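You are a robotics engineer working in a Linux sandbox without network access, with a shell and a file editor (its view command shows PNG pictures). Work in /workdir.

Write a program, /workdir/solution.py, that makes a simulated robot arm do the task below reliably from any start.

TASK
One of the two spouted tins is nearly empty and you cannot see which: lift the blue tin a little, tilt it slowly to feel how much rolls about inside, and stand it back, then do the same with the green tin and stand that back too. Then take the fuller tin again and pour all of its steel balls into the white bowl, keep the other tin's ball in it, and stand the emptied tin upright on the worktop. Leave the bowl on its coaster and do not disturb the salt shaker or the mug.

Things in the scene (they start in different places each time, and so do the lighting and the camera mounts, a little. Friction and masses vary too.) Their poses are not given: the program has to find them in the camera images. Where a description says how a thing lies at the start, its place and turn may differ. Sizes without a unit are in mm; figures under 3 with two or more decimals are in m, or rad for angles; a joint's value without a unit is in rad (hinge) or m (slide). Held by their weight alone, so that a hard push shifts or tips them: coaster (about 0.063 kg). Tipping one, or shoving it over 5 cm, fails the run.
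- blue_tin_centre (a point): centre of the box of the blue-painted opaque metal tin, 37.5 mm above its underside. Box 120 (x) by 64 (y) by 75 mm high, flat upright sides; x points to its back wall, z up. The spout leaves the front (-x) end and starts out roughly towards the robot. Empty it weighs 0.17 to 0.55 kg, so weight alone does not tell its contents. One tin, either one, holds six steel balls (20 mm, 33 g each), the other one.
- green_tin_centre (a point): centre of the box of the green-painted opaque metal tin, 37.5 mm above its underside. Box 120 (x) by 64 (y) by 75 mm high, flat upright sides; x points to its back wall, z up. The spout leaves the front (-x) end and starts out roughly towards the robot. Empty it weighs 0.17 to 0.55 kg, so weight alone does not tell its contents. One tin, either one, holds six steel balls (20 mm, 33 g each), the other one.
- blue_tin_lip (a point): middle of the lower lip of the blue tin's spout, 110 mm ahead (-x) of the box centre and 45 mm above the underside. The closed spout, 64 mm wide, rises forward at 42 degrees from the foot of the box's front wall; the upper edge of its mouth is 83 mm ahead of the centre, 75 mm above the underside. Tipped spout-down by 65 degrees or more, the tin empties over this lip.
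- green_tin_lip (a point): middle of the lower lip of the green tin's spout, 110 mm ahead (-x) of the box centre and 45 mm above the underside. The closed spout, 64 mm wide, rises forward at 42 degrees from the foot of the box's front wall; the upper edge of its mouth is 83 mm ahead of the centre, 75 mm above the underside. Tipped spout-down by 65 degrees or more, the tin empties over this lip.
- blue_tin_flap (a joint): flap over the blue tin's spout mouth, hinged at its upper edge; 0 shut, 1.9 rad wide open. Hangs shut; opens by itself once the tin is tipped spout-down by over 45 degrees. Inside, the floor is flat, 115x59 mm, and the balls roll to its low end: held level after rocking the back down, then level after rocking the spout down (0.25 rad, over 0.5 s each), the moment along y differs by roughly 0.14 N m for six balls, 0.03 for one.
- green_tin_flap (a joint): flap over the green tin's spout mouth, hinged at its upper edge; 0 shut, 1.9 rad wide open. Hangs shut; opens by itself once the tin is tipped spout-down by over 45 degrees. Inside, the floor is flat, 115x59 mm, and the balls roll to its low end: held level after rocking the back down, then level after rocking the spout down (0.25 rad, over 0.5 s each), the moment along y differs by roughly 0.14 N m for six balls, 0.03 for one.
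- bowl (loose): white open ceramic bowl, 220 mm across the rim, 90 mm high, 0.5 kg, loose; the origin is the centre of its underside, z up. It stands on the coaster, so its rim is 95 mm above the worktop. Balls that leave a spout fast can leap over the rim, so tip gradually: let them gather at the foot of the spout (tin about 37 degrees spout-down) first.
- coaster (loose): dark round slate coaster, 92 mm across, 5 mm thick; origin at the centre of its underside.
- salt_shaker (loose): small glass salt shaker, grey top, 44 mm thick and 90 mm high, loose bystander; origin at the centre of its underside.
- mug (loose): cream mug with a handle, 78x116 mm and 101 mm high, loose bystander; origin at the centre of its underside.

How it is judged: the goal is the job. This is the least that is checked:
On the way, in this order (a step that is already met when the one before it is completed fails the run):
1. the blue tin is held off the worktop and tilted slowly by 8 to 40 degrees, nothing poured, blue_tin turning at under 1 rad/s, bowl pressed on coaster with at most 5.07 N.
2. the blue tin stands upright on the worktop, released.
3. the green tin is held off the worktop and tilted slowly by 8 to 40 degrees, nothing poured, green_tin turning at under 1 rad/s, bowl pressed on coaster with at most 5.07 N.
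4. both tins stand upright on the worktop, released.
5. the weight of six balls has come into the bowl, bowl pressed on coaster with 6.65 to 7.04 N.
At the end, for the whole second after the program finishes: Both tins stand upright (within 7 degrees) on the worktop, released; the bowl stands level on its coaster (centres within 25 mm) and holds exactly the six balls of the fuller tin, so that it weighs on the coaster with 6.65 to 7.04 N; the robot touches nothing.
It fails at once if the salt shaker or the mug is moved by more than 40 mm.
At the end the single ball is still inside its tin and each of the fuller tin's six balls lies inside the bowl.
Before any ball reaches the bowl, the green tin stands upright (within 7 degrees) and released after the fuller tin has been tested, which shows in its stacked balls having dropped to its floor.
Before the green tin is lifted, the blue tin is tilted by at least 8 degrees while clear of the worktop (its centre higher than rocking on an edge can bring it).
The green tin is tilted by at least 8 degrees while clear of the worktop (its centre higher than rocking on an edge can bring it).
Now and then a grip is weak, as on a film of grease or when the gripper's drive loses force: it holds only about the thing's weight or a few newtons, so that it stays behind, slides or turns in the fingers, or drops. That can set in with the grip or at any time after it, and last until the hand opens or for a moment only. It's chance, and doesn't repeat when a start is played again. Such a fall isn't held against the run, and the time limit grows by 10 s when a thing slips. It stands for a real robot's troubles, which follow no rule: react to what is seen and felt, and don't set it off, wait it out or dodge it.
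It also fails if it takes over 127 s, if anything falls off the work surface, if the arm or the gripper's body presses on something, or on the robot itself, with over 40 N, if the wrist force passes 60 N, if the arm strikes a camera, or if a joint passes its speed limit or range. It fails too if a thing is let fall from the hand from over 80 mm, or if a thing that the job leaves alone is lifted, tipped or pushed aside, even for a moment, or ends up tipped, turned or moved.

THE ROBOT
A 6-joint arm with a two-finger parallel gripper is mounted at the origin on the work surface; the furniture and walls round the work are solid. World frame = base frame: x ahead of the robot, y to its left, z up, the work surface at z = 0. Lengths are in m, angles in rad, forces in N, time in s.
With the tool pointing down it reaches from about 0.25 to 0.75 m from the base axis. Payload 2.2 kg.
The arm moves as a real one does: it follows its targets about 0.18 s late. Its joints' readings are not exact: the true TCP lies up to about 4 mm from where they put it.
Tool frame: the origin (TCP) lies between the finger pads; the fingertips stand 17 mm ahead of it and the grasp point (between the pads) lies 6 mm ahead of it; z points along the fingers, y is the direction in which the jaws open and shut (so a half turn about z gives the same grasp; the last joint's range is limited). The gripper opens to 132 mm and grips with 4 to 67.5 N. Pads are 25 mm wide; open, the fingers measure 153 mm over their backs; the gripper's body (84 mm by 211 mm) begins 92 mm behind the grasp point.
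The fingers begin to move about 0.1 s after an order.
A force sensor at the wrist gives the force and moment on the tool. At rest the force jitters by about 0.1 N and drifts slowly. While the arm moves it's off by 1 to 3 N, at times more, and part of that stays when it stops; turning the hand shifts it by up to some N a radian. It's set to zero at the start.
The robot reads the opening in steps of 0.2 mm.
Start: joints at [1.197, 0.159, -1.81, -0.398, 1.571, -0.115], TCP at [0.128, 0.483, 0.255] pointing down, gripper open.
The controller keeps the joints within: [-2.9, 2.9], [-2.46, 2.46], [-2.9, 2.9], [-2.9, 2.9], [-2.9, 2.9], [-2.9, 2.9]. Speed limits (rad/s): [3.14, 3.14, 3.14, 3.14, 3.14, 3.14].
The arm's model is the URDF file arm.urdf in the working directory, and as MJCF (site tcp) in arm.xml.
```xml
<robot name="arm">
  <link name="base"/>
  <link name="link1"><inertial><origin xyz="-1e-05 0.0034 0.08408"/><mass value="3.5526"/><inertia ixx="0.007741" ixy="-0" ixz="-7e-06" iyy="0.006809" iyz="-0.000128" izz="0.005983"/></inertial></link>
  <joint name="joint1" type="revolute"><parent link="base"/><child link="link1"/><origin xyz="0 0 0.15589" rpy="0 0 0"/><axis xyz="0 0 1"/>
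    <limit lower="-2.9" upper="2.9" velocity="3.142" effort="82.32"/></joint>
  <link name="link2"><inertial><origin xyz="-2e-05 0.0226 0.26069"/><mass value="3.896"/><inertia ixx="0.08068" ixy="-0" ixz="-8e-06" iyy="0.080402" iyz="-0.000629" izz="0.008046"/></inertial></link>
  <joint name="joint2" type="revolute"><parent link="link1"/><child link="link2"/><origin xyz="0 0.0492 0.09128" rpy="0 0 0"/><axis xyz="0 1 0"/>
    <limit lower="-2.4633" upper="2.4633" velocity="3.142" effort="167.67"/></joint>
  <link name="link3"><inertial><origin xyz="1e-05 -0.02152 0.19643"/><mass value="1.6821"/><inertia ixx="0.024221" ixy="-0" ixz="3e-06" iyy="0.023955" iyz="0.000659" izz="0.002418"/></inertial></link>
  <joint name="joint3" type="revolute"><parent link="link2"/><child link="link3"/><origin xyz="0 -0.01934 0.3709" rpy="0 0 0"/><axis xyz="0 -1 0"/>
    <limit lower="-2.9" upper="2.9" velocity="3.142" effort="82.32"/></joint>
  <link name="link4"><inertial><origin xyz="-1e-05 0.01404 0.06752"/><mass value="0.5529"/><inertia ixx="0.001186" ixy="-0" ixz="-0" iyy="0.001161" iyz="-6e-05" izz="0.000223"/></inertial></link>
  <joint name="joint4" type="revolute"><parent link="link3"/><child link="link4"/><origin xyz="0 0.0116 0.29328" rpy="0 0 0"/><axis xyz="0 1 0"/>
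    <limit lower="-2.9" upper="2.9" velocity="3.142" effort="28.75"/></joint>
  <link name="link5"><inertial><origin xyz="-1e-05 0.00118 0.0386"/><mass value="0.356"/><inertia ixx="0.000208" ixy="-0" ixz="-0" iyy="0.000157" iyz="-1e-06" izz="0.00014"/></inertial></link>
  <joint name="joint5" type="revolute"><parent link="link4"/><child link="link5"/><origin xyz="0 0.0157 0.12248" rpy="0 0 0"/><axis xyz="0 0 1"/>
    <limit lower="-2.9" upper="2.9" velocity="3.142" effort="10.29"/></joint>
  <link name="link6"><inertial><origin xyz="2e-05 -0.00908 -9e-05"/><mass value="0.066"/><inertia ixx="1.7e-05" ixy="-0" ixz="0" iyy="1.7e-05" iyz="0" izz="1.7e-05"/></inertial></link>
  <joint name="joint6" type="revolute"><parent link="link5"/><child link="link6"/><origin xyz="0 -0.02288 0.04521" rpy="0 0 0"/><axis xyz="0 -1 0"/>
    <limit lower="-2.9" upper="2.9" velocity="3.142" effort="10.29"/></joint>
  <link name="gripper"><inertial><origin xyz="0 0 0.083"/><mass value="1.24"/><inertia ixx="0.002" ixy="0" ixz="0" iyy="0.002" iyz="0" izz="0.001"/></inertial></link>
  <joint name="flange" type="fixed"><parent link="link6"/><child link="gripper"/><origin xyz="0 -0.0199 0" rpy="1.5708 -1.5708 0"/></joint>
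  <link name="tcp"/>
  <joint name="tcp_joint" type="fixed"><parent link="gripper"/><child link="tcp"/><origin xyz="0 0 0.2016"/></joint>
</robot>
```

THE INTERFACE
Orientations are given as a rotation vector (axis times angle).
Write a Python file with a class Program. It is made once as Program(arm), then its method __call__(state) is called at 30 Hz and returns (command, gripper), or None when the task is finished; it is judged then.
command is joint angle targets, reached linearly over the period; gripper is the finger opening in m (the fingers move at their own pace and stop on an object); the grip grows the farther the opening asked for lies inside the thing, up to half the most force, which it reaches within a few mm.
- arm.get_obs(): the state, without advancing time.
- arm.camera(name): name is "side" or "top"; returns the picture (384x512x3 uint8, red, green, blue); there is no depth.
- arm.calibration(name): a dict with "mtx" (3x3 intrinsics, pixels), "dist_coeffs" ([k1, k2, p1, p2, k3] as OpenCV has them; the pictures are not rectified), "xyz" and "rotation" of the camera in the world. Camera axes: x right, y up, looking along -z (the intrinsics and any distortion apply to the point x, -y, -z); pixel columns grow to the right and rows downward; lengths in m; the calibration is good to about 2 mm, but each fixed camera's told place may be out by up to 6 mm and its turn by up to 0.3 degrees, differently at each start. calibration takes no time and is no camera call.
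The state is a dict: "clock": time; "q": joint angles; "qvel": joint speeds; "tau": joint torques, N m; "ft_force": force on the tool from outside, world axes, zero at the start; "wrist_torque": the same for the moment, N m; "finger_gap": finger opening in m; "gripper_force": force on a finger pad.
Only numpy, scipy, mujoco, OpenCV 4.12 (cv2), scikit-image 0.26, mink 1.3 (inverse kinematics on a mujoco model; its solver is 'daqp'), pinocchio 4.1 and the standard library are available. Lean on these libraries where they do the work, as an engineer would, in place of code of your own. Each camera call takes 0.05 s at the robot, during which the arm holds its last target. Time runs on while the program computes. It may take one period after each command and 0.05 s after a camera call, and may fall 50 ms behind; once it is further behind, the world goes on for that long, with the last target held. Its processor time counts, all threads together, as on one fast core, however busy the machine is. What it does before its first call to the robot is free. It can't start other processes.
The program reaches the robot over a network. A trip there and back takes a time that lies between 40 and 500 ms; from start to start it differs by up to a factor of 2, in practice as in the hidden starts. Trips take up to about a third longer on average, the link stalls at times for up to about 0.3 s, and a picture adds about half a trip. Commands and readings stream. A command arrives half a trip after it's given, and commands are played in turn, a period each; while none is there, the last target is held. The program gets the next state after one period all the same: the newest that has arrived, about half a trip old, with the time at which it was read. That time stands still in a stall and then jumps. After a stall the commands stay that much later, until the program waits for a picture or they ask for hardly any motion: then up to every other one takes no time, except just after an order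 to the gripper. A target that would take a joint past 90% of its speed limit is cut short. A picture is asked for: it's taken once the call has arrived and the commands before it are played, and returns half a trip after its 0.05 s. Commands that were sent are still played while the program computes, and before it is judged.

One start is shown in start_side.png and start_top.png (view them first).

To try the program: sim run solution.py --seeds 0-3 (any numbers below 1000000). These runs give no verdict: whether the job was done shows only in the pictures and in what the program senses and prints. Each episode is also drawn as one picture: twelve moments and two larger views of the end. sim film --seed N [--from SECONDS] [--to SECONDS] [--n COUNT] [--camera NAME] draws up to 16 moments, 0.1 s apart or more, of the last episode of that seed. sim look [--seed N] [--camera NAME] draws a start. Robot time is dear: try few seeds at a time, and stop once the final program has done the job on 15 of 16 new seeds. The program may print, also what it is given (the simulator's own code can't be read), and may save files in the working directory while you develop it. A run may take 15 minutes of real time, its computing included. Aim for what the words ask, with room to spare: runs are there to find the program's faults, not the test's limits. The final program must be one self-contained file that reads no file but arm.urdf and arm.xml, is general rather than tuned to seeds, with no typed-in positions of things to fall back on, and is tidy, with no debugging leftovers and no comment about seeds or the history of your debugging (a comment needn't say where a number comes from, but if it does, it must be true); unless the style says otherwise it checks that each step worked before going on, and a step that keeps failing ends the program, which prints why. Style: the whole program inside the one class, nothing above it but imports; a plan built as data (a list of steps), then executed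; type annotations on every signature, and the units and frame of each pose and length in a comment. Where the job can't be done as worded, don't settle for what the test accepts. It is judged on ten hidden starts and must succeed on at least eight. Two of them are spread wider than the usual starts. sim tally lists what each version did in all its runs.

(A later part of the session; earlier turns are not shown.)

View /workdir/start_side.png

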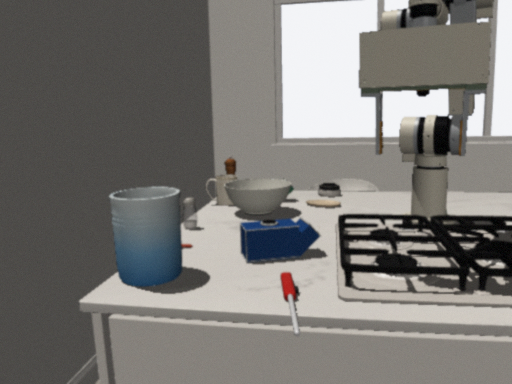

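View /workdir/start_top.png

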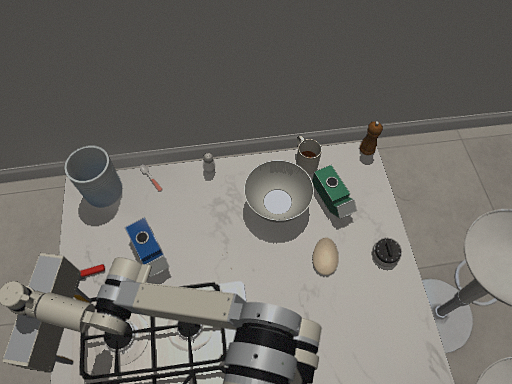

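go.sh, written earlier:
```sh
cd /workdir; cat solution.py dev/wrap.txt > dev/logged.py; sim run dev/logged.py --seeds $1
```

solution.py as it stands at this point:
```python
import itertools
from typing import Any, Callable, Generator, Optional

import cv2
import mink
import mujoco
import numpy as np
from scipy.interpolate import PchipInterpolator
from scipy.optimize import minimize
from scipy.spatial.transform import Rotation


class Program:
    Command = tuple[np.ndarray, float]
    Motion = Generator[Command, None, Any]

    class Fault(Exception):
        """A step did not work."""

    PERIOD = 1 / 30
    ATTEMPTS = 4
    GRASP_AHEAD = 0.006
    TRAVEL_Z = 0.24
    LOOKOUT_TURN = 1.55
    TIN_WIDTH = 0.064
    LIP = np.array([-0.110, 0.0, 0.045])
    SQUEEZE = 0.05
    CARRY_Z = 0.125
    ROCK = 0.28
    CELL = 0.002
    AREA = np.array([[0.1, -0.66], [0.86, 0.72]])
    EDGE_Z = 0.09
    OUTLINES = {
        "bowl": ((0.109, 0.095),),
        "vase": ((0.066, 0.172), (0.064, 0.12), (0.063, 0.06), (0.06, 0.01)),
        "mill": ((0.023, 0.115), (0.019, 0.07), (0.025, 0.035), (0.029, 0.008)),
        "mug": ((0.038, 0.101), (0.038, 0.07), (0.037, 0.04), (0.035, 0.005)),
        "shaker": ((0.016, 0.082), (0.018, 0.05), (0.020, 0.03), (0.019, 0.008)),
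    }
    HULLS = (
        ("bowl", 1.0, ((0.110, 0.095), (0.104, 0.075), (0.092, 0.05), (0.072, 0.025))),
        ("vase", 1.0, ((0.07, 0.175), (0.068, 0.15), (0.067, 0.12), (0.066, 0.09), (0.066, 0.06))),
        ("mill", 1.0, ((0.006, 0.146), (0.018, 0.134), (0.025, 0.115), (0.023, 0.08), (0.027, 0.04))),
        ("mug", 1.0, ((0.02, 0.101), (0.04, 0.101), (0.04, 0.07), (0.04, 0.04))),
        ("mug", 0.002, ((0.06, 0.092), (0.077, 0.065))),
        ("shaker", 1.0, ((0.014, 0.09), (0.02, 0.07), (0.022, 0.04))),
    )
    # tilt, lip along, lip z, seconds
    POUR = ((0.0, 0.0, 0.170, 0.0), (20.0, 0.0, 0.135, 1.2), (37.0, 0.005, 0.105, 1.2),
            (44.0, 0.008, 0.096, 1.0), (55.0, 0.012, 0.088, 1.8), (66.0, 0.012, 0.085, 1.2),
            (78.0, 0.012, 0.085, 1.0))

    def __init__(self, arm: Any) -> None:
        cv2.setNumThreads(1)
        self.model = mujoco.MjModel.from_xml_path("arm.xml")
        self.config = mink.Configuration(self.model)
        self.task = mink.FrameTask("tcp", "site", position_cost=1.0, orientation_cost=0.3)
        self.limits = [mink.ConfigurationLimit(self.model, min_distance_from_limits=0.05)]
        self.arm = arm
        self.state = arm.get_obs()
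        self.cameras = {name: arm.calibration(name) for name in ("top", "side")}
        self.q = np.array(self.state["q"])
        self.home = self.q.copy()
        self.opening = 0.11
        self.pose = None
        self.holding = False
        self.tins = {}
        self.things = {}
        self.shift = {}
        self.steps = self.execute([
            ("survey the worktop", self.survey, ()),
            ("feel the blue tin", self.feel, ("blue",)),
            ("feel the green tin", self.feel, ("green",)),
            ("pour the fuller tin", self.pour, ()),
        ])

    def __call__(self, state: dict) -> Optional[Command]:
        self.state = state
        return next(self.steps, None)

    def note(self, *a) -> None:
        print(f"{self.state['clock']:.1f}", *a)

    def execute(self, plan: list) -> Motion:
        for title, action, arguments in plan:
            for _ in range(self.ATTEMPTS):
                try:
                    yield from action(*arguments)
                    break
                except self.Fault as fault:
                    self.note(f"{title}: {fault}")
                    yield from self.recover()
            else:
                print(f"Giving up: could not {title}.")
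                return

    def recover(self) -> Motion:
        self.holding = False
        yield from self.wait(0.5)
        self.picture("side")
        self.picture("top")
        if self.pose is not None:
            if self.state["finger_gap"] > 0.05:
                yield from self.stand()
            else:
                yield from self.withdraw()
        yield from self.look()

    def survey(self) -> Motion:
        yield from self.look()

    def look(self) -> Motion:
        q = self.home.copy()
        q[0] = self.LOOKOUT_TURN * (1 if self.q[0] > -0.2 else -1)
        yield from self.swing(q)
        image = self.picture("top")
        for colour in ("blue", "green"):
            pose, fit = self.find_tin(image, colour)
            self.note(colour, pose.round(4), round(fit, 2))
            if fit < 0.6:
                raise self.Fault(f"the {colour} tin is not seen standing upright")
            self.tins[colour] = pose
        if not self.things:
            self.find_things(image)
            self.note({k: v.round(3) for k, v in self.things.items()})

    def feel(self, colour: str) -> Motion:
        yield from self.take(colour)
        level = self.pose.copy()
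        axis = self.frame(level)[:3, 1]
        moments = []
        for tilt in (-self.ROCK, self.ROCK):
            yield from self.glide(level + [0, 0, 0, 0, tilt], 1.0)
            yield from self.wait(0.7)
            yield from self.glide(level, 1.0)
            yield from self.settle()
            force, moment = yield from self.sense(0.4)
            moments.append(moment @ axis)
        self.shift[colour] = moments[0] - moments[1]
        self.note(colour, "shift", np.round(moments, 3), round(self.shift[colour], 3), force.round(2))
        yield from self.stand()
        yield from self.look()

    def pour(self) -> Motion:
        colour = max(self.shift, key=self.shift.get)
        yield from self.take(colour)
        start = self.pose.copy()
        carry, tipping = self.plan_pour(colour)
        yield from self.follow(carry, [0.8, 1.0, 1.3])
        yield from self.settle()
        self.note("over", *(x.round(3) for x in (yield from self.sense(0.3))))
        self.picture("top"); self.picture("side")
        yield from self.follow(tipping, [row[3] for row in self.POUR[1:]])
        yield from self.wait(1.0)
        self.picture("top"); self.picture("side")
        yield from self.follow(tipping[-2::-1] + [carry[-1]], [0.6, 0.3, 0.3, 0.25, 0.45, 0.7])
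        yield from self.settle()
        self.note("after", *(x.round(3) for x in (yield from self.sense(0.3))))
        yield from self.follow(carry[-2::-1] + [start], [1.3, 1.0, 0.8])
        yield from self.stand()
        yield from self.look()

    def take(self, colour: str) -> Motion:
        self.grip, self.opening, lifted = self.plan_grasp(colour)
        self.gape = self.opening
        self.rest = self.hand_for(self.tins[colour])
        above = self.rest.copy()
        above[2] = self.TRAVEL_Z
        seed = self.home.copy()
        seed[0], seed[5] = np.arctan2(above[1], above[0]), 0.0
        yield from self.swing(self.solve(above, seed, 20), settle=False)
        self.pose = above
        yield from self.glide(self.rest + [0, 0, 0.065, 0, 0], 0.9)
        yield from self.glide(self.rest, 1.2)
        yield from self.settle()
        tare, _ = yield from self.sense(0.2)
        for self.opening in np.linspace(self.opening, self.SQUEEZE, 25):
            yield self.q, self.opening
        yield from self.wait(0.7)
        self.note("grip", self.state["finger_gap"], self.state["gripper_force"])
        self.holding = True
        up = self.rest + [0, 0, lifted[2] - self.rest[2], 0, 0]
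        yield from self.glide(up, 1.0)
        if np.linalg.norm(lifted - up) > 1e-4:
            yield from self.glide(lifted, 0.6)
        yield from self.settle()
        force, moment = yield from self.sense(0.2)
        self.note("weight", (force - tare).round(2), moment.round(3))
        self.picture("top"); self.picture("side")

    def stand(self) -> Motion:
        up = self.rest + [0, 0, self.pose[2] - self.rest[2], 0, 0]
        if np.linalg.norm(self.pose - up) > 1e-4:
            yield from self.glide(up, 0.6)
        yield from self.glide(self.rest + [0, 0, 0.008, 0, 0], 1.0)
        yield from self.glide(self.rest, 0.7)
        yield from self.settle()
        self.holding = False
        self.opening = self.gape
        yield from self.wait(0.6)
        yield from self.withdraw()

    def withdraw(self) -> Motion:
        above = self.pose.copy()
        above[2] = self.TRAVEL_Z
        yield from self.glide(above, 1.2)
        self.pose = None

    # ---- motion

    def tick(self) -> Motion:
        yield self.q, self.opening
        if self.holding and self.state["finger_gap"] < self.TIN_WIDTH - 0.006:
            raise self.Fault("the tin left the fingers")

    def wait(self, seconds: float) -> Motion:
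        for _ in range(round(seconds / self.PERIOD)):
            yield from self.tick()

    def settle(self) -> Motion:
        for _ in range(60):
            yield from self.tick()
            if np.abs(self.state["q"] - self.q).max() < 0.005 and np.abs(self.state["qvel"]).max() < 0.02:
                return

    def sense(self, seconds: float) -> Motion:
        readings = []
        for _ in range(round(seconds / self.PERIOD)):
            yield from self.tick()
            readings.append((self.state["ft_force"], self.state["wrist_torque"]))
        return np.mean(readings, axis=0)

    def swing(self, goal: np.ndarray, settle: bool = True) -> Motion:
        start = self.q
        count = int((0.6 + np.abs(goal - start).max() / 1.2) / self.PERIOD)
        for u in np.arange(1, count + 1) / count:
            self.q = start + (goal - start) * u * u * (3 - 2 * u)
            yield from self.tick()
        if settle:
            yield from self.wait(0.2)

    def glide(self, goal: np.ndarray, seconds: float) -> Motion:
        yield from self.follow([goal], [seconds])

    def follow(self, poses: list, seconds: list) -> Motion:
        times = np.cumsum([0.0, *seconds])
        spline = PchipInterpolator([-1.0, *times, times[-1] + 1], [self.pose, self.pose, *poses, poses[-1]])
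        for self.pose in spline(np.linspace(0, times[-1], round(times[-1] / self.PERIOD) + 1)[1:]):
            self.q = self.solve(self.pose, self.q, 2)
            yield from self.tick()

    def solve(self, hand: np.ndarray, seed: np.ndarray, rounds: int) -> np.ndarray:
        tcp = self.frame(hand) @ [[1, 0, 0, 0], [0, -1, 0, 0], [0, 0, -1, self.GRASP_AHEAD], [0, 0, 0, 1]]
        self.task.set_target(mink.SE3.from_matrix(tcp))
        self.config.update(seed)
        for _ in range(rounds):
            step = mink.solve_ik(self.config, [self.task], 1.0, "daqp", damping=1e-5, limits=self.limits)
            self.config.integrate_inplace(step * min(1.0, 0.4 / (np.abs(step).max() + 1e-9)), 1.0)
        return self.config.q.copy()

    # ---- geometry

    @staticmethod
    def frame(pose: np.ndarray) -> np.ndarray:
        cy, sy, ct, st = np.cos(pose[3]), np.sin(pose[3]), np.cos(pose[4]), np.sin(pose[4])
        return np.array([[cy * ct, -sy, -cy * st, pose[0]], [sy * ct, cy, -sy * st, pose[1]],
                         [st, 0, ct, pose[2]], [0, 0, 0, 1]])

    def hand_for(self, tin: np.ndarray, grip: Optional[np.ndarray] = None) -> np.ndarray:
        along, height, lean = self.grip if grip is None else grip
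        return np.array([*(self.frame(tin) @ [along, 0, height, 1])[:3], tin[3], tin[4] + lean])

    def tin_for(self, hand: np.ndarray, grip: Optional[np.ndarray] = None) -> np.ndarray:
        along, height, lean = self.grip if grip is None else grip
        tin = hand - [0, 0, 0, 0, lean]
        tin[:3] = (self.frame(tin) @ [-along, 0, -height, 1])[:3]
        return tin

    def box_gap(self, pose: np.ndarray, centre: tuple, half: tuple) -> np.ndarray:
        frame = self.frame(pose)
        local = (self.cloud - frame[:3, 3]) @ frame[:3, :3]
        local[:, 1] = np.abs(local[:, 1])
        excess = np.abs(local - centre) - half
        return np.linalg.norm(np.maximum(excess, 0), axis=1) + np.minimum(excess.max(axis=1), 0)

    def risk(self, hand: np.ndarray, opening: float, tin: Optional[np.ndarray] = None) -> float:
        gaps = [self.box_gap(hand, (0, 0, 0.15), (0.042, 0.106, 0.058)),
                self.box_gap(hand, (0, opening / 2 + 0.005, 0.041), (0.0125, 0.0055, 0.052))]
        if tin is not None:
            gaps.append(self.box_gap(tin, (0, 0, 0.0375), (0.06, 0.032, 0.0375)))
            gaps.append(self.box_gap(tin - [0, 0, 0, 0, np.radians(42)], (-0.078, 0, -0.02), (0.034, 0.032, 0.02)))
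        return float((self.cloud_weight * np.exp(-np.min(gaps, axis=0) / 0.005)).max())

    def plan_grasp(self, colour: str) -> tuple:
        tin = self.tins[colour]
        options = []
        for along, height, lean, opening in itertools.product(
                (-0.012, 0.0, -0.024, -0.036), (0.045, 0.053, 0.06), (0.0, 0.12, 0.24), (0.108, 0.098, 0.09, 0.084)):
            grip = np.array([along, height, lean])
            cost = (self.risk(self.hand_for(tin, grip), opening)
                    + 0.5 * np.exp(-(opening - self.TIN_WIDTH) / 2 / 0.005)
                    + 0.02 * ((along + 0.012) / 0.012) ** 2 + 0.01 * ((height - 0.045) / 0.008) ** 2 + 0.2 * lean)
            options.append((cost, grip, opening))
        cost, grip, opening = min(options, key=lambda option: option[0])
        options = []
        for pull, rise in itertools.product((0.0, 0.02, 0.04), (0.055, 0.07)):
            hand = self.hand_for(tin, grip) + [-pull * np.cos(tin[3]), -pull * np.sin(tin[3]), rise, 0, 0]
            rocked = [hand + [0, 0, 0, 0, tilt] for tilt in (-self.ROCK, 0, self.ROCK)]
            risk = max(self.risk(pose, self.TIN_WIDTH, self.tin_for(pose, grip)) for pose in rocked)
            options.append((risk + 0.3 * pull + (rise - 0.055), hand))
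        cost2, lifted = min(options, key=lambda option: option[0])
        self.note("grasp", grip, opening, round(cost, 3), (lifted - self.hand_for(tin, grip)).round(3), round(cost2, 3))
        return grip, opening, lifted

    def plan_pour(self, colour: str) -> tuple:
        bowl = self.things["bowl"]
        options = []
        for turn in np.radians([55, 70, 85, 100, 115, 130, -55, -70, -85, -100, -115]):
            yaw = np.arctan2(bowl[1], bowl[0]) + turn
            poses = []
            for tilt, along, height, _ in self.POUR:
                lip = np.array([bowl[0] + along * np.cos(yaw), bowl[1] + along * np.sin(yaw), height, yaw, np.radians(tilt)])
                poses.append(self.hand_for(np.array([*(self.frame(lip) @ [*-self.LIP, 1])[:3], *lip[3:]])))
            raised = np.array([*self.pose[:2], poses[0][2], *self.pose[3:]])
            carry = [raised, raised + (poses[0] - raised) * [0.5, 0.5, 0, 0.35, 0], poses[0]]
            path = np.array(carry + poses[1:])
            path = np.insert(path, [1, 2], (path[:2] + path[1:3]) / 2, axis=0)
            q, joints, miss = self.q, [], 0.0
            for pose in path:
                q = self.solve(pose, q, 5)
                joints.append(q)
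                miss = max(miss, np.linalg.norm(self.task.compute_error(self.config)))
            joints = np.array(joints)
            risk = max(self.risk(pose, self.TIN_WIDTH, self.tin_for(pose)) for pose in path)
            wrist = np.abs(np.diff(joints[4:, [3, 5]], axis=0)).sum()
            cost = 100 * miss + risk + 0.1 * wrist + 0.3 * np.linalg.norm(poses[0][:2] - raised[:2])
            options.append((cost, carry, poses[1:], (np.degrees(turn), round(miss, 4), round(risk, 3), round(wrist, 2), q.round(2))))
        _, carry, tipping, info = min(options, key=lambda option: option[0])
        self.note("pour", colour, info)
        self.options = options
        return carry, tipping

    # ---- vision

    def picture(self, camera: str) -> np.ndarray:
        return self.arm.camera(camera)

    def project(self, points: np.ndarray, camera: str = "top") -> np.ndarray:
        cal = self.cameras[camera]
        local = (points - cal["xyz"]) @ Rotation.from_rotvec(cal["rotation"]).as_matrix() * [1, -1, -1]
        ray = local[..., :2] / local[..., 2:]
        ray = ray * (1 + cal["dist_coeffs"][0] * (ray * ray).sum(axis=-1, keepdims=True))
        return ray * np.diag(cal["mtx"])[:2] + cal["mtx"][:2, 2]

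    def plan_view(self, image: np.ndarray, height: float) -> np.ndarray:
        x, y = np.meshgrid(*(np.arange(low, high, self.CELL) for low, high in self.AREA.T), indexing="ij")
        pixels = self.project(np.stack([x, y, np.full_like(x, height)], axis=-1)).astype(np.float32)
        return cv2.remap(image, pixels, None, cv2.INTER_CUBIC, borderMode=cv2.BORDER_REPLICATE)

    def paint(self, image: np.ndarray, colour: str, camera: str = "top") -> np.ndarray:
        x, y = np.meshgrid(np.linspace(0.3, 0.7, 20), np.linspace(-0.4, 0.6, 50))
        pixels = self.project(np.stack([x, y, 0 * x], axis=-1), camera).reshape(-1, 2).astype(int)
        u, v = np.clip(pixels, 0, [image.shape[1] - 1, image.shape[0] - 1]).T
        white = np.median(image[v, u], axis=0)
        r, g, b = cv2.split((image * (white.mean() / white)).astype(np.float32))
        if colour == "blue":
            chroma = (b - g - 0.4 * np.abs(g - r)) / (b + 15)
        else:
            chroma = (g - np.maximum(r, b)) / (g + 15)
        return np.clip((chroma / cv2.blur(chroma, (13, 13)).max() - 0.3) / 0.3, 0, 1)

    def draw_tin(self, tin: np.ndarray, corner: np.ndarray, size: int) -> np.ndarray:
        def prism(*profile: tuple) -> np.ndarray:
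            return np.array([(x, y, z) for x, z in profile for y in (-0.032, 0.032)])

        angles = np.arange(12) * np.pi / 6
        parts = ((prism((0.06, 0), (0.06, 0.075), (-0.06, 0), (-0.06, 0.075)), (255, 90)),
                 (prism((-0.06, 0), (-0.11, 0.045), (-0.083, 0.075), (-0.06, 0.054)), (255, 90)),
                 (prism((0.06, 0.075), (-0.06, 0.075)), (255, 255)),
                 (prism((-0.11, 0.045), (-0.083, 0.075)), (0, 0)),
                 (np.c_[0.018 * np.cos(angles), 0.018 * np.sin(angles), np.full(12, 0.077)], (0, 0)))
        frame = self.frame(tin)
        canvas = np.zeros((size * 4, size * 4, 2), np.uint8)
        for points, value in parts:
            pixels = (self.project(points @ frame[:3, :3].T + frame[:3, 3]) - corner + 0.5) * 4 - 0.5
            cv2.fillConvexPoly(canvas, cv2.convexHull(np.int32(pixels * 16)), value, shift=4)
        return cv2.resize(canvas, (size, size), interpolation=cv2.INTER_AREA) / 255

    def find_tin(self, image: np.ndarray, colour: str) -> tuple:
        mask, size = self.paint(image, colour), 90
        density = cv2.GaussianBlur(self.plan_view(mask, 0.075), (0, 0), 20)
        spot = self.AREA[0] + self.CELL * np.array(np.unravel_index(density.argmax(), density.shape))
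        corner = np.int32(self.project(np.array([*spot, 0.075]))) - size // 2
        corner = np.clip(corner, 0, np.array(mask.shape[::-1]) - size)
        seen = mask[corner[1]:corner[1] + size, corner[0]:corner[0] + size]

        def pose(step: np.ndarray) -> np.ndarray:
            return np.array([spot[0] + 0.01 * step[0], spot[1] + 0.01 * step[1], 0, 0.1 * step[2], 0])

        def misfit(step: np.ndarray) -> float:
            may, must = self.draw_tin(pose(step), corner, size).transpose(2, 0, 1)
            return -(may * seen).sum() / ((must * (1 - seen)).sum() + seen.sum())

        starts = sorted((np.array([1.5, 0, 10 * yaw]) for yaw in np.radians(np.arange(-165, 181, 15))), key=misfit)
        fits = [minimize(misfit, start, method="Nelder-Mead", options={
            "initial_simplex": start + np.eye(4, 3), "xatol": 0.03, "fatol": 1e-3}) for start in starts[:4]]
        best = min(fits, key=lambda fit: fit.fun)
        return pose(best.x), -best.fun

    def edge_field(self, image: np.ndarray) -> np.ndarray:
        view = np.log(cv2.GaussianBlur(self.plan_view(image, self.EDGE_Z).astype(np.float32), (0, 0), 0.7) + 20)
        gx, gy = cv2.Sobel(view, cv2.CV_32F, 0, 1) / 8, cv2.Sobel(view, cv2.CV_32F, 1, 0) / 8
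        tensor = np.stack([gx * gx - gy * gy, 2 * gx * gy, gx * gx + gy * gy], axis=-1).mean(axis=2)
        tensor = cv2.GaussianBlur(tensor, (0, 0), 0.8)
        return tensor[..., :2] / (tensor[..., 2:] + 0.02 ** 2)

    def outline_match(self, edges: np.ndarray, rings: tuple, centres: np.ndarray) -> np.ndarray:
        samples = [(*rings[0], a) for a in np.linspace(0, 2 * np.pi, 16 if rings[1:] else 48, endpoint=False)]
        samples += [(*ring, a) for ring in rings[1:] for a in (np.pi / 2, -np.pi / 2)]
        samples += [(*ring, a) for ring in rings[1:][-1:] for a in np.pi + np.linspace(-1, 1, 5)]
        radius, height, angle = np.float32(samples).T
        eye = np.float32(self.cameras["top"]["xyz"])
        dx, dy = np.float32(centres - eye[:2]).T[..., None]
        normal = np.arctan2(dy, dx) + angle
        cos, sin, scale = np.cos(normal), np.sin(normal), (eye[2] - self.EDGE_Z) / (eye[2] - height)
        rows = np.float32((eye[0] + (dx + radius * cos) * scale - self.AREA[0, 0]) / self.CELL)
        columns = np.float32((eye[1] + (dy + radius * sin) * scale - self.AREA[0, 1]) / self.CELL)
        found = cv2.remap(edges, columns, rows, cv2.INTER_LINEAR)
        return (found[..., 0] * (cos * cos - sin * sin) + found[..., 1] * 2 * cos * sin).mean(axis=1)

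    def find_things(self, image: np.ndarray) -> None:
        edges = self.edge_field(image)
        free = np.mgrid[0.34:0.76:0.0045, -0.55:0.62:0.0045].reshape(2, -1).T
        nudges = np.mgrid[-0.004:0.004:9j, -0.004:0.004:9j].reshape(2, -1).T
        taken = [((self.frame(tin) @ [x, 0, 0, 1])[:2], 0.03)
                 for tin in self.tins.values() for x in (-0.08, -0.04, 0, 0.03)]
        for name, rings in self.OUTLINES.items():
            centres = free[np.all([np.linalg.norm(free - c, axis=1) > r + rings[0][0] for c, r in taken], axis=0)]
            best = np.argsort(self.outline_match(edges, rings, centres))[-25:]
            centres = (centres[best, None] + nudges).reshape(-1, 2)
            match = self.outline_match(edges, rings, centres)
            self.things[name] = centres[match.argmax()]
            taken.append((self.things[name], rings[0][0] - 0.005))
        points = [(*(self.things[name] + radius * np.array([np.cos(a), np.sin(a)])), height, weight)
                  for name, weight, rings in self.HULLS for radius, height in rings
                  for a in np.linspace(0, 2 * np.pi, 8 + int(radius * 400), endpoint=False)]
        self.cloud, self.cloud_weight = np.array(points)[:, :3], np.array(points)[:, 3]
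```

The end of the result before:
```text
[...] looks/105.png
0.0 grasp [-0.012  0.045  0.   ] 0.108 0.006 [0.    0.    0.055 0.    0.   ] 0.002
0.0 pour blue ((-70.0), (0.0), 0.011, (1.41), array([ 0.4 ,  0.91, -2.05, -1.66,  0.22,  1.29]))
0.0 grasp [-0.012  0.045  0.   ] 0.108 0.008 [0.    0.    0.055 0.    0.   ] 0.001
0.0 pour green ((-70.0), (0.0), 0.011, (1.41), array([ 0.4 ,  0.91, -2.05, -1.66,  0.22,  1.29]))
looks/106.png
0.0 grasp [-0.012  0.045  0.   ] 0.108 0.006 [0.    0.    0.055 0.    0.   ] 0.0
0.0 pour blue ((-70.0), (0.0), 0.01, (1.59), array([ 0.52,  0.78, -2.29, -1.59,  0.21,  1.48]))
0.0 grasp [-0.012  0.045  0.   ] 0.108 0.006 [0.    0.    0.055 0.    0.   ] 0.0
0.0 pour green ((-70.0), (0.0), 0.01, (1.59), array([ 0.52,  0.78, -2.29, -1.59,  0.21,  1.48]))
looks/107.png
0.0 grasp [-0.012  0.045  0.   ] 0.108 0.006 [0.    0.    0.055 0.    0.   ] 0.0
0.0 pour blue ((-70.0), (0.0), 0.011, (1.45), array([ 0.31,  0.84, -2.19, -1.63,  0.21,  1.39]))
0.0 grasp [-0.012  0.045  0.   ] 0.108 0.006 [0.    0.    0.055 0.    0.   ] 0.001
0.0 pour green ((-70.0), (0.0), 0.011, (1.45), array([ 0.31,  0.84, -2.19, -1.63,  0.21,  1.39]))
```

```bash
cd /workdir; python3 - <<'E'
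s=open('solution.py').read()
s=s.replace("np.radians([55, 70, 85, 100, 115, 130, -55, -70, -85, -100, -115])","np.radians([-65, -70, -75, -80, -85, -95, 75, 85, 95])")
s=s.replace("cost = 100 * miss + risk + 0.1 * wrist","cost = 100 * miss + risk + 0.1 * wrist + max(0.0, -1.3 - joints[:, 3].min())")
open('solution.py','w').write(s)
E
time bash dev/go.sh 0-1
```

```text
seed 0: ran (87.16 s, 1.01 s of it while the program computed)
  peaks (forces smoothed over 0.04 s; joint_speed as a share of its limit): {'wrist_N': 5.24, 'joint_speed': 0.43}
  printed:
    tag 95932
    0.9 blue [ 0.461   0.3842  0.     -0.1801  0.    ] 0.88
    0.9 green [ 0.53   -0.1531  0.      0.3133  0.    ] 0.9
    0.9 {'bowl': array([0.522, 0.027]), 'vase': array([0.649, 0.506]), 'mill': array([ 0.702, -0.427]), 'mug': array([ 0.664, -0.194]), 'shaker': array([0.646, 0.187])}
    0.9 grasp [-0.012  0.045  0.   ] 0.108 0.006 [0.    0.    0.055 0.    0.   ] 0.0
    7.5 grip 0.06381200000000001 33.746017813682556
    9.3 weight [-0.46 -0.34 -4.56] [-0.324 -0.236 -0.092]
    18.1 blue shift [-0.213 -0.324] 0.11 [ 6.03 -8.73 -5.17]
    23.6 blue [ 0.4611  0.3858  0.     -0.1885  0.    ] 0.89
    23.6 green [ 0.5312 -0.1529  0.      0.3007  0.    ] 0.9
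    23.6 grasp [-0.024  0.045  0.   ] 0.098 0.062 [0.    0.    0.055 0.    0.   ] 0.004
    31.1 grip 0.06381200000000001 33.73419463634491
    33.0 weight [-0.41 -0.08 -2.02] [-0.176 -0.174 -0.051]
    41.6 green shift [-0.111 -0.153] 0.042 [ 6.   -4.74 -2.7 ]
    47.3 blue [ 0.461   0.3857  0.     -0.1893  0.    ] 0.89
    47.3 green [ 0.5318 -0.156   0.      0.3008  0.    ] 0.9
    47.3 grasp [-0.012  0.045  0.   ] 0.108 0.006 [0.    0.    0.055 0.    0.   ] 0.0
    55.0 grip 0.06381200000000001 33.728166818618774
    56.8 weight [-0.16 -0.08 -4.35] [-0.325 -0.263 -0.097]
    56.8 pour blue (np.float64(-75.0), np.float64(0.0), 0.01, np.float64(1.69), array([ 0.35,  0.68, -2.08, -1.  ,  0.21,  1.76]))
    61.9 over [  1.233 -15.152  -5.1  ] [-0.543 -0.029 -0.148]
    76.2 after [  1.349 -15.13   -2.576] [-0.568 -0.042 -0.147]
    84.9 blue [ 0.4613  0.3878  0.     -0.1886  0.    ] 0.89
    84.9 green [ 0.5319 -0.1553  0.      0.3049  0.    ] 0.9
seed 1: ran (85.98 s, 1.09 s of it while the program computed)
  peaks (forces smoothed over 0.04 s; joint_speed as a share of its limit): {'wrist_N': 6.96, 'joint_speed': 0.43}
  printed:
    tag 98169
    0.9 blue [ 0.5278 -0.1938  0.      0.4098  0.    ] 0.93
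    0.9 green [0.4619 0.4374 0.     0.0793 0.    ] 0.88
    0.9 {'bowl': array([0.605, 0.085]), 'vase': array([0.637, 0.514]), 'mill': array([ 0.68 , -0.412]), 'mug': array([ 0.651, -0.17 ]), 'shaker': array([0.631, 0.253])}
    0.9 grasp [-0.012  0.045  0.   ] 0.108 0.006 [-0.018 -0.008  0.055  0.     0.   ] 0.007
    8.4 grip 0.06381200000000001 33.74799370765686
    10.7 weight [ 0.03  0.03 -2.29] [-0.008  0.023  0.003]
    19.1 blue shift [0.039 0.005] 0.034 [-4.37 -1.02 -2.31]
    25.3 blue [ 0.5242 -0.1856  0.      0.414   0.    ] 0.93
    25.3 green [0.4621 0.4379 0.     0.0795 0.    ] 0.88
    25.3 grasp [-0.012  0.045  0.   ] 0.108 0.006 [0.    0.    0.055 0.    0.   ] 0.0
    32.7 grip 0.06381200000000001 33.710827231407166
    34.5 weight [-0.28 -0.12 -5.92] [-0.031  0.057 -0.023]
    43.0 green shift [ 0.125 -0.014] 0.14 [-6.44 -0.2  -6.4 ]
    48.4 blue [ 0.5242 -0.1859  0.      0.4179  0.    ] 0.93
    48.4 green [0.4611 0.4454 0.     0.0757 0.    ] 0.86
    48.4 grasp [-0.012  0.045  0.   ] 0.108 0.006 [0.    0.    0.055 0.    0.   ] 0.0
    54.7 grip 0.06381200000000001 33.74926149845123
    56.5 weight [ 0.12  0.06 -6.35] [-0.019 -0.016 -0.017]
    56.5 pour green (np.float64(-75.0), np.float64(0.0), 0.01, np.float64(1.25), array([ 0.4 ,  0.87, -1.78, -1.1 ,  0.21,  1.55]))
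    61.4 over [-8.609  5.764 -6.05 ] [-0.     0.048 -0.135]
    75.3 after [-8.258  6.019 -4.032] [ 0.008  0.056 -0.124]
    83.8 blue [ 0.5242 -0.1855  0.      0.4171  0.    ] 0.93
    83.8 green [0.4613 0.4538 0.     0.0806 0.    ] 0.88
seed 0 drawn, picture: /workdir/pics/film_11_0.png
seed 1 drawn, picture: /workdir/pics/film_11_1.png
2 run

real	1m7.765s
user	0m0.027s
sys	0m0.007s
```

View /workdir/pics/film_11_0.png

```bash
cd /workdir/dev; cat > plot.py <<'E'
import pickle,sys,numpy as np,cv2
try:
    import matplotlib; matplotlib.use('Agg'); import matplotlib.pyplot as plt
except Exception: plt=None
d=pickle.load(open(f'log_{sys.argv[1]}.pkl','rb')); L=d['log']; t0,t1=(map(float,sys.argv[2:4]) if len(sys.argv)>3 else (0,200))
L=[l for l in L if t0<=l['clock']<=t1]
g=lambda k:np.array([l[k] for l in L]); t=g('clock')
pose=np.array([l['pose'] if l['pose'] is not None else [np.nan]*5 for l in L])
P=[('F',g('ft_force')),('M',g('wrist_torque')),('gap,open,z',np.c_[g('finger_gap'),g('open'),pose[:,2]]),('gripF,tilt deg',np.c_[g('gripper_force'),np.degrees(pose[:,4])]),('tau456',g('tau')[:,3:])]
W,H=1800,290; im=np.full((H*len(P),W,3),255,np.uint8)
for i,(n,Y) in enumerate(P):
    lo,hi=np.nanmin(Y),np.nanmax(Y)+1e-6; X=60+(t-t[0])/(t[-1]-t[0])*(W-70); f=lambda y:i*H+H-20-(y-lo)/(hi-lo)*(H-40)
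    for y in np.linspace(lo,hi,7): cv2.line(im,(60,int(f(y))),(W,int(f(y))),(220,)*3); cv2.putText(im,f'{y:.3f}',(0,int(f(y))),0,.4,(0,0,0))
    for x in np.arange(np.ceil(t[0]),t[-1],max(1,round((t[-1]-t[0])/30))): u=int(60+(x-t[0])/(t[-1]-t[0])*(W-70)); cv2.line(im,(u,i*H+20),(u,i*H+H-20),(220,)*3); cv2.putText(im,f'{x:.0f}',(u,i*H+H-5),0,.4,(0,0,0))
    for y,c in zip(Y.T,((0,0,255),(0,150,0),(255,0,0))): ok=~np.isnan(y); cv2.polylines(im,[np.int32(np.c_[X[ok],f(y[ok])])],False,c,1,cv2.LINE_AA)
    cv2.putText(im,n,(70,i*H+15),0,.5,(0,0,0))
cv2.imwrite('a.png',im)
T=[]
for p in d['pics']:
    if t0<=p['t']<=t1:
        x=p['im'][...,::-1]; x=x[90:320,70:420] if p['cam']=='top' else x[70:300,90:440]
        x=cv2.resize(x,None,fx=1.4,fy=1.4,interpolation=cv2.INTER_CUBIC); cv2.putText(x,f"{p['t']:.1f}",(5,20),0,.6,(0,255,255)); T.append(x)
if T:
    T+=[T[0]*0]*(-len(T)%4); cv2.imwrite('b.png',np.vstack([np.hstack(T[i:i+4]) for i in range(0,len(T),4)]))
E
python3 plot.py 95932
```

View /workdir/dev/a.png

View /workdir/dev/b.png

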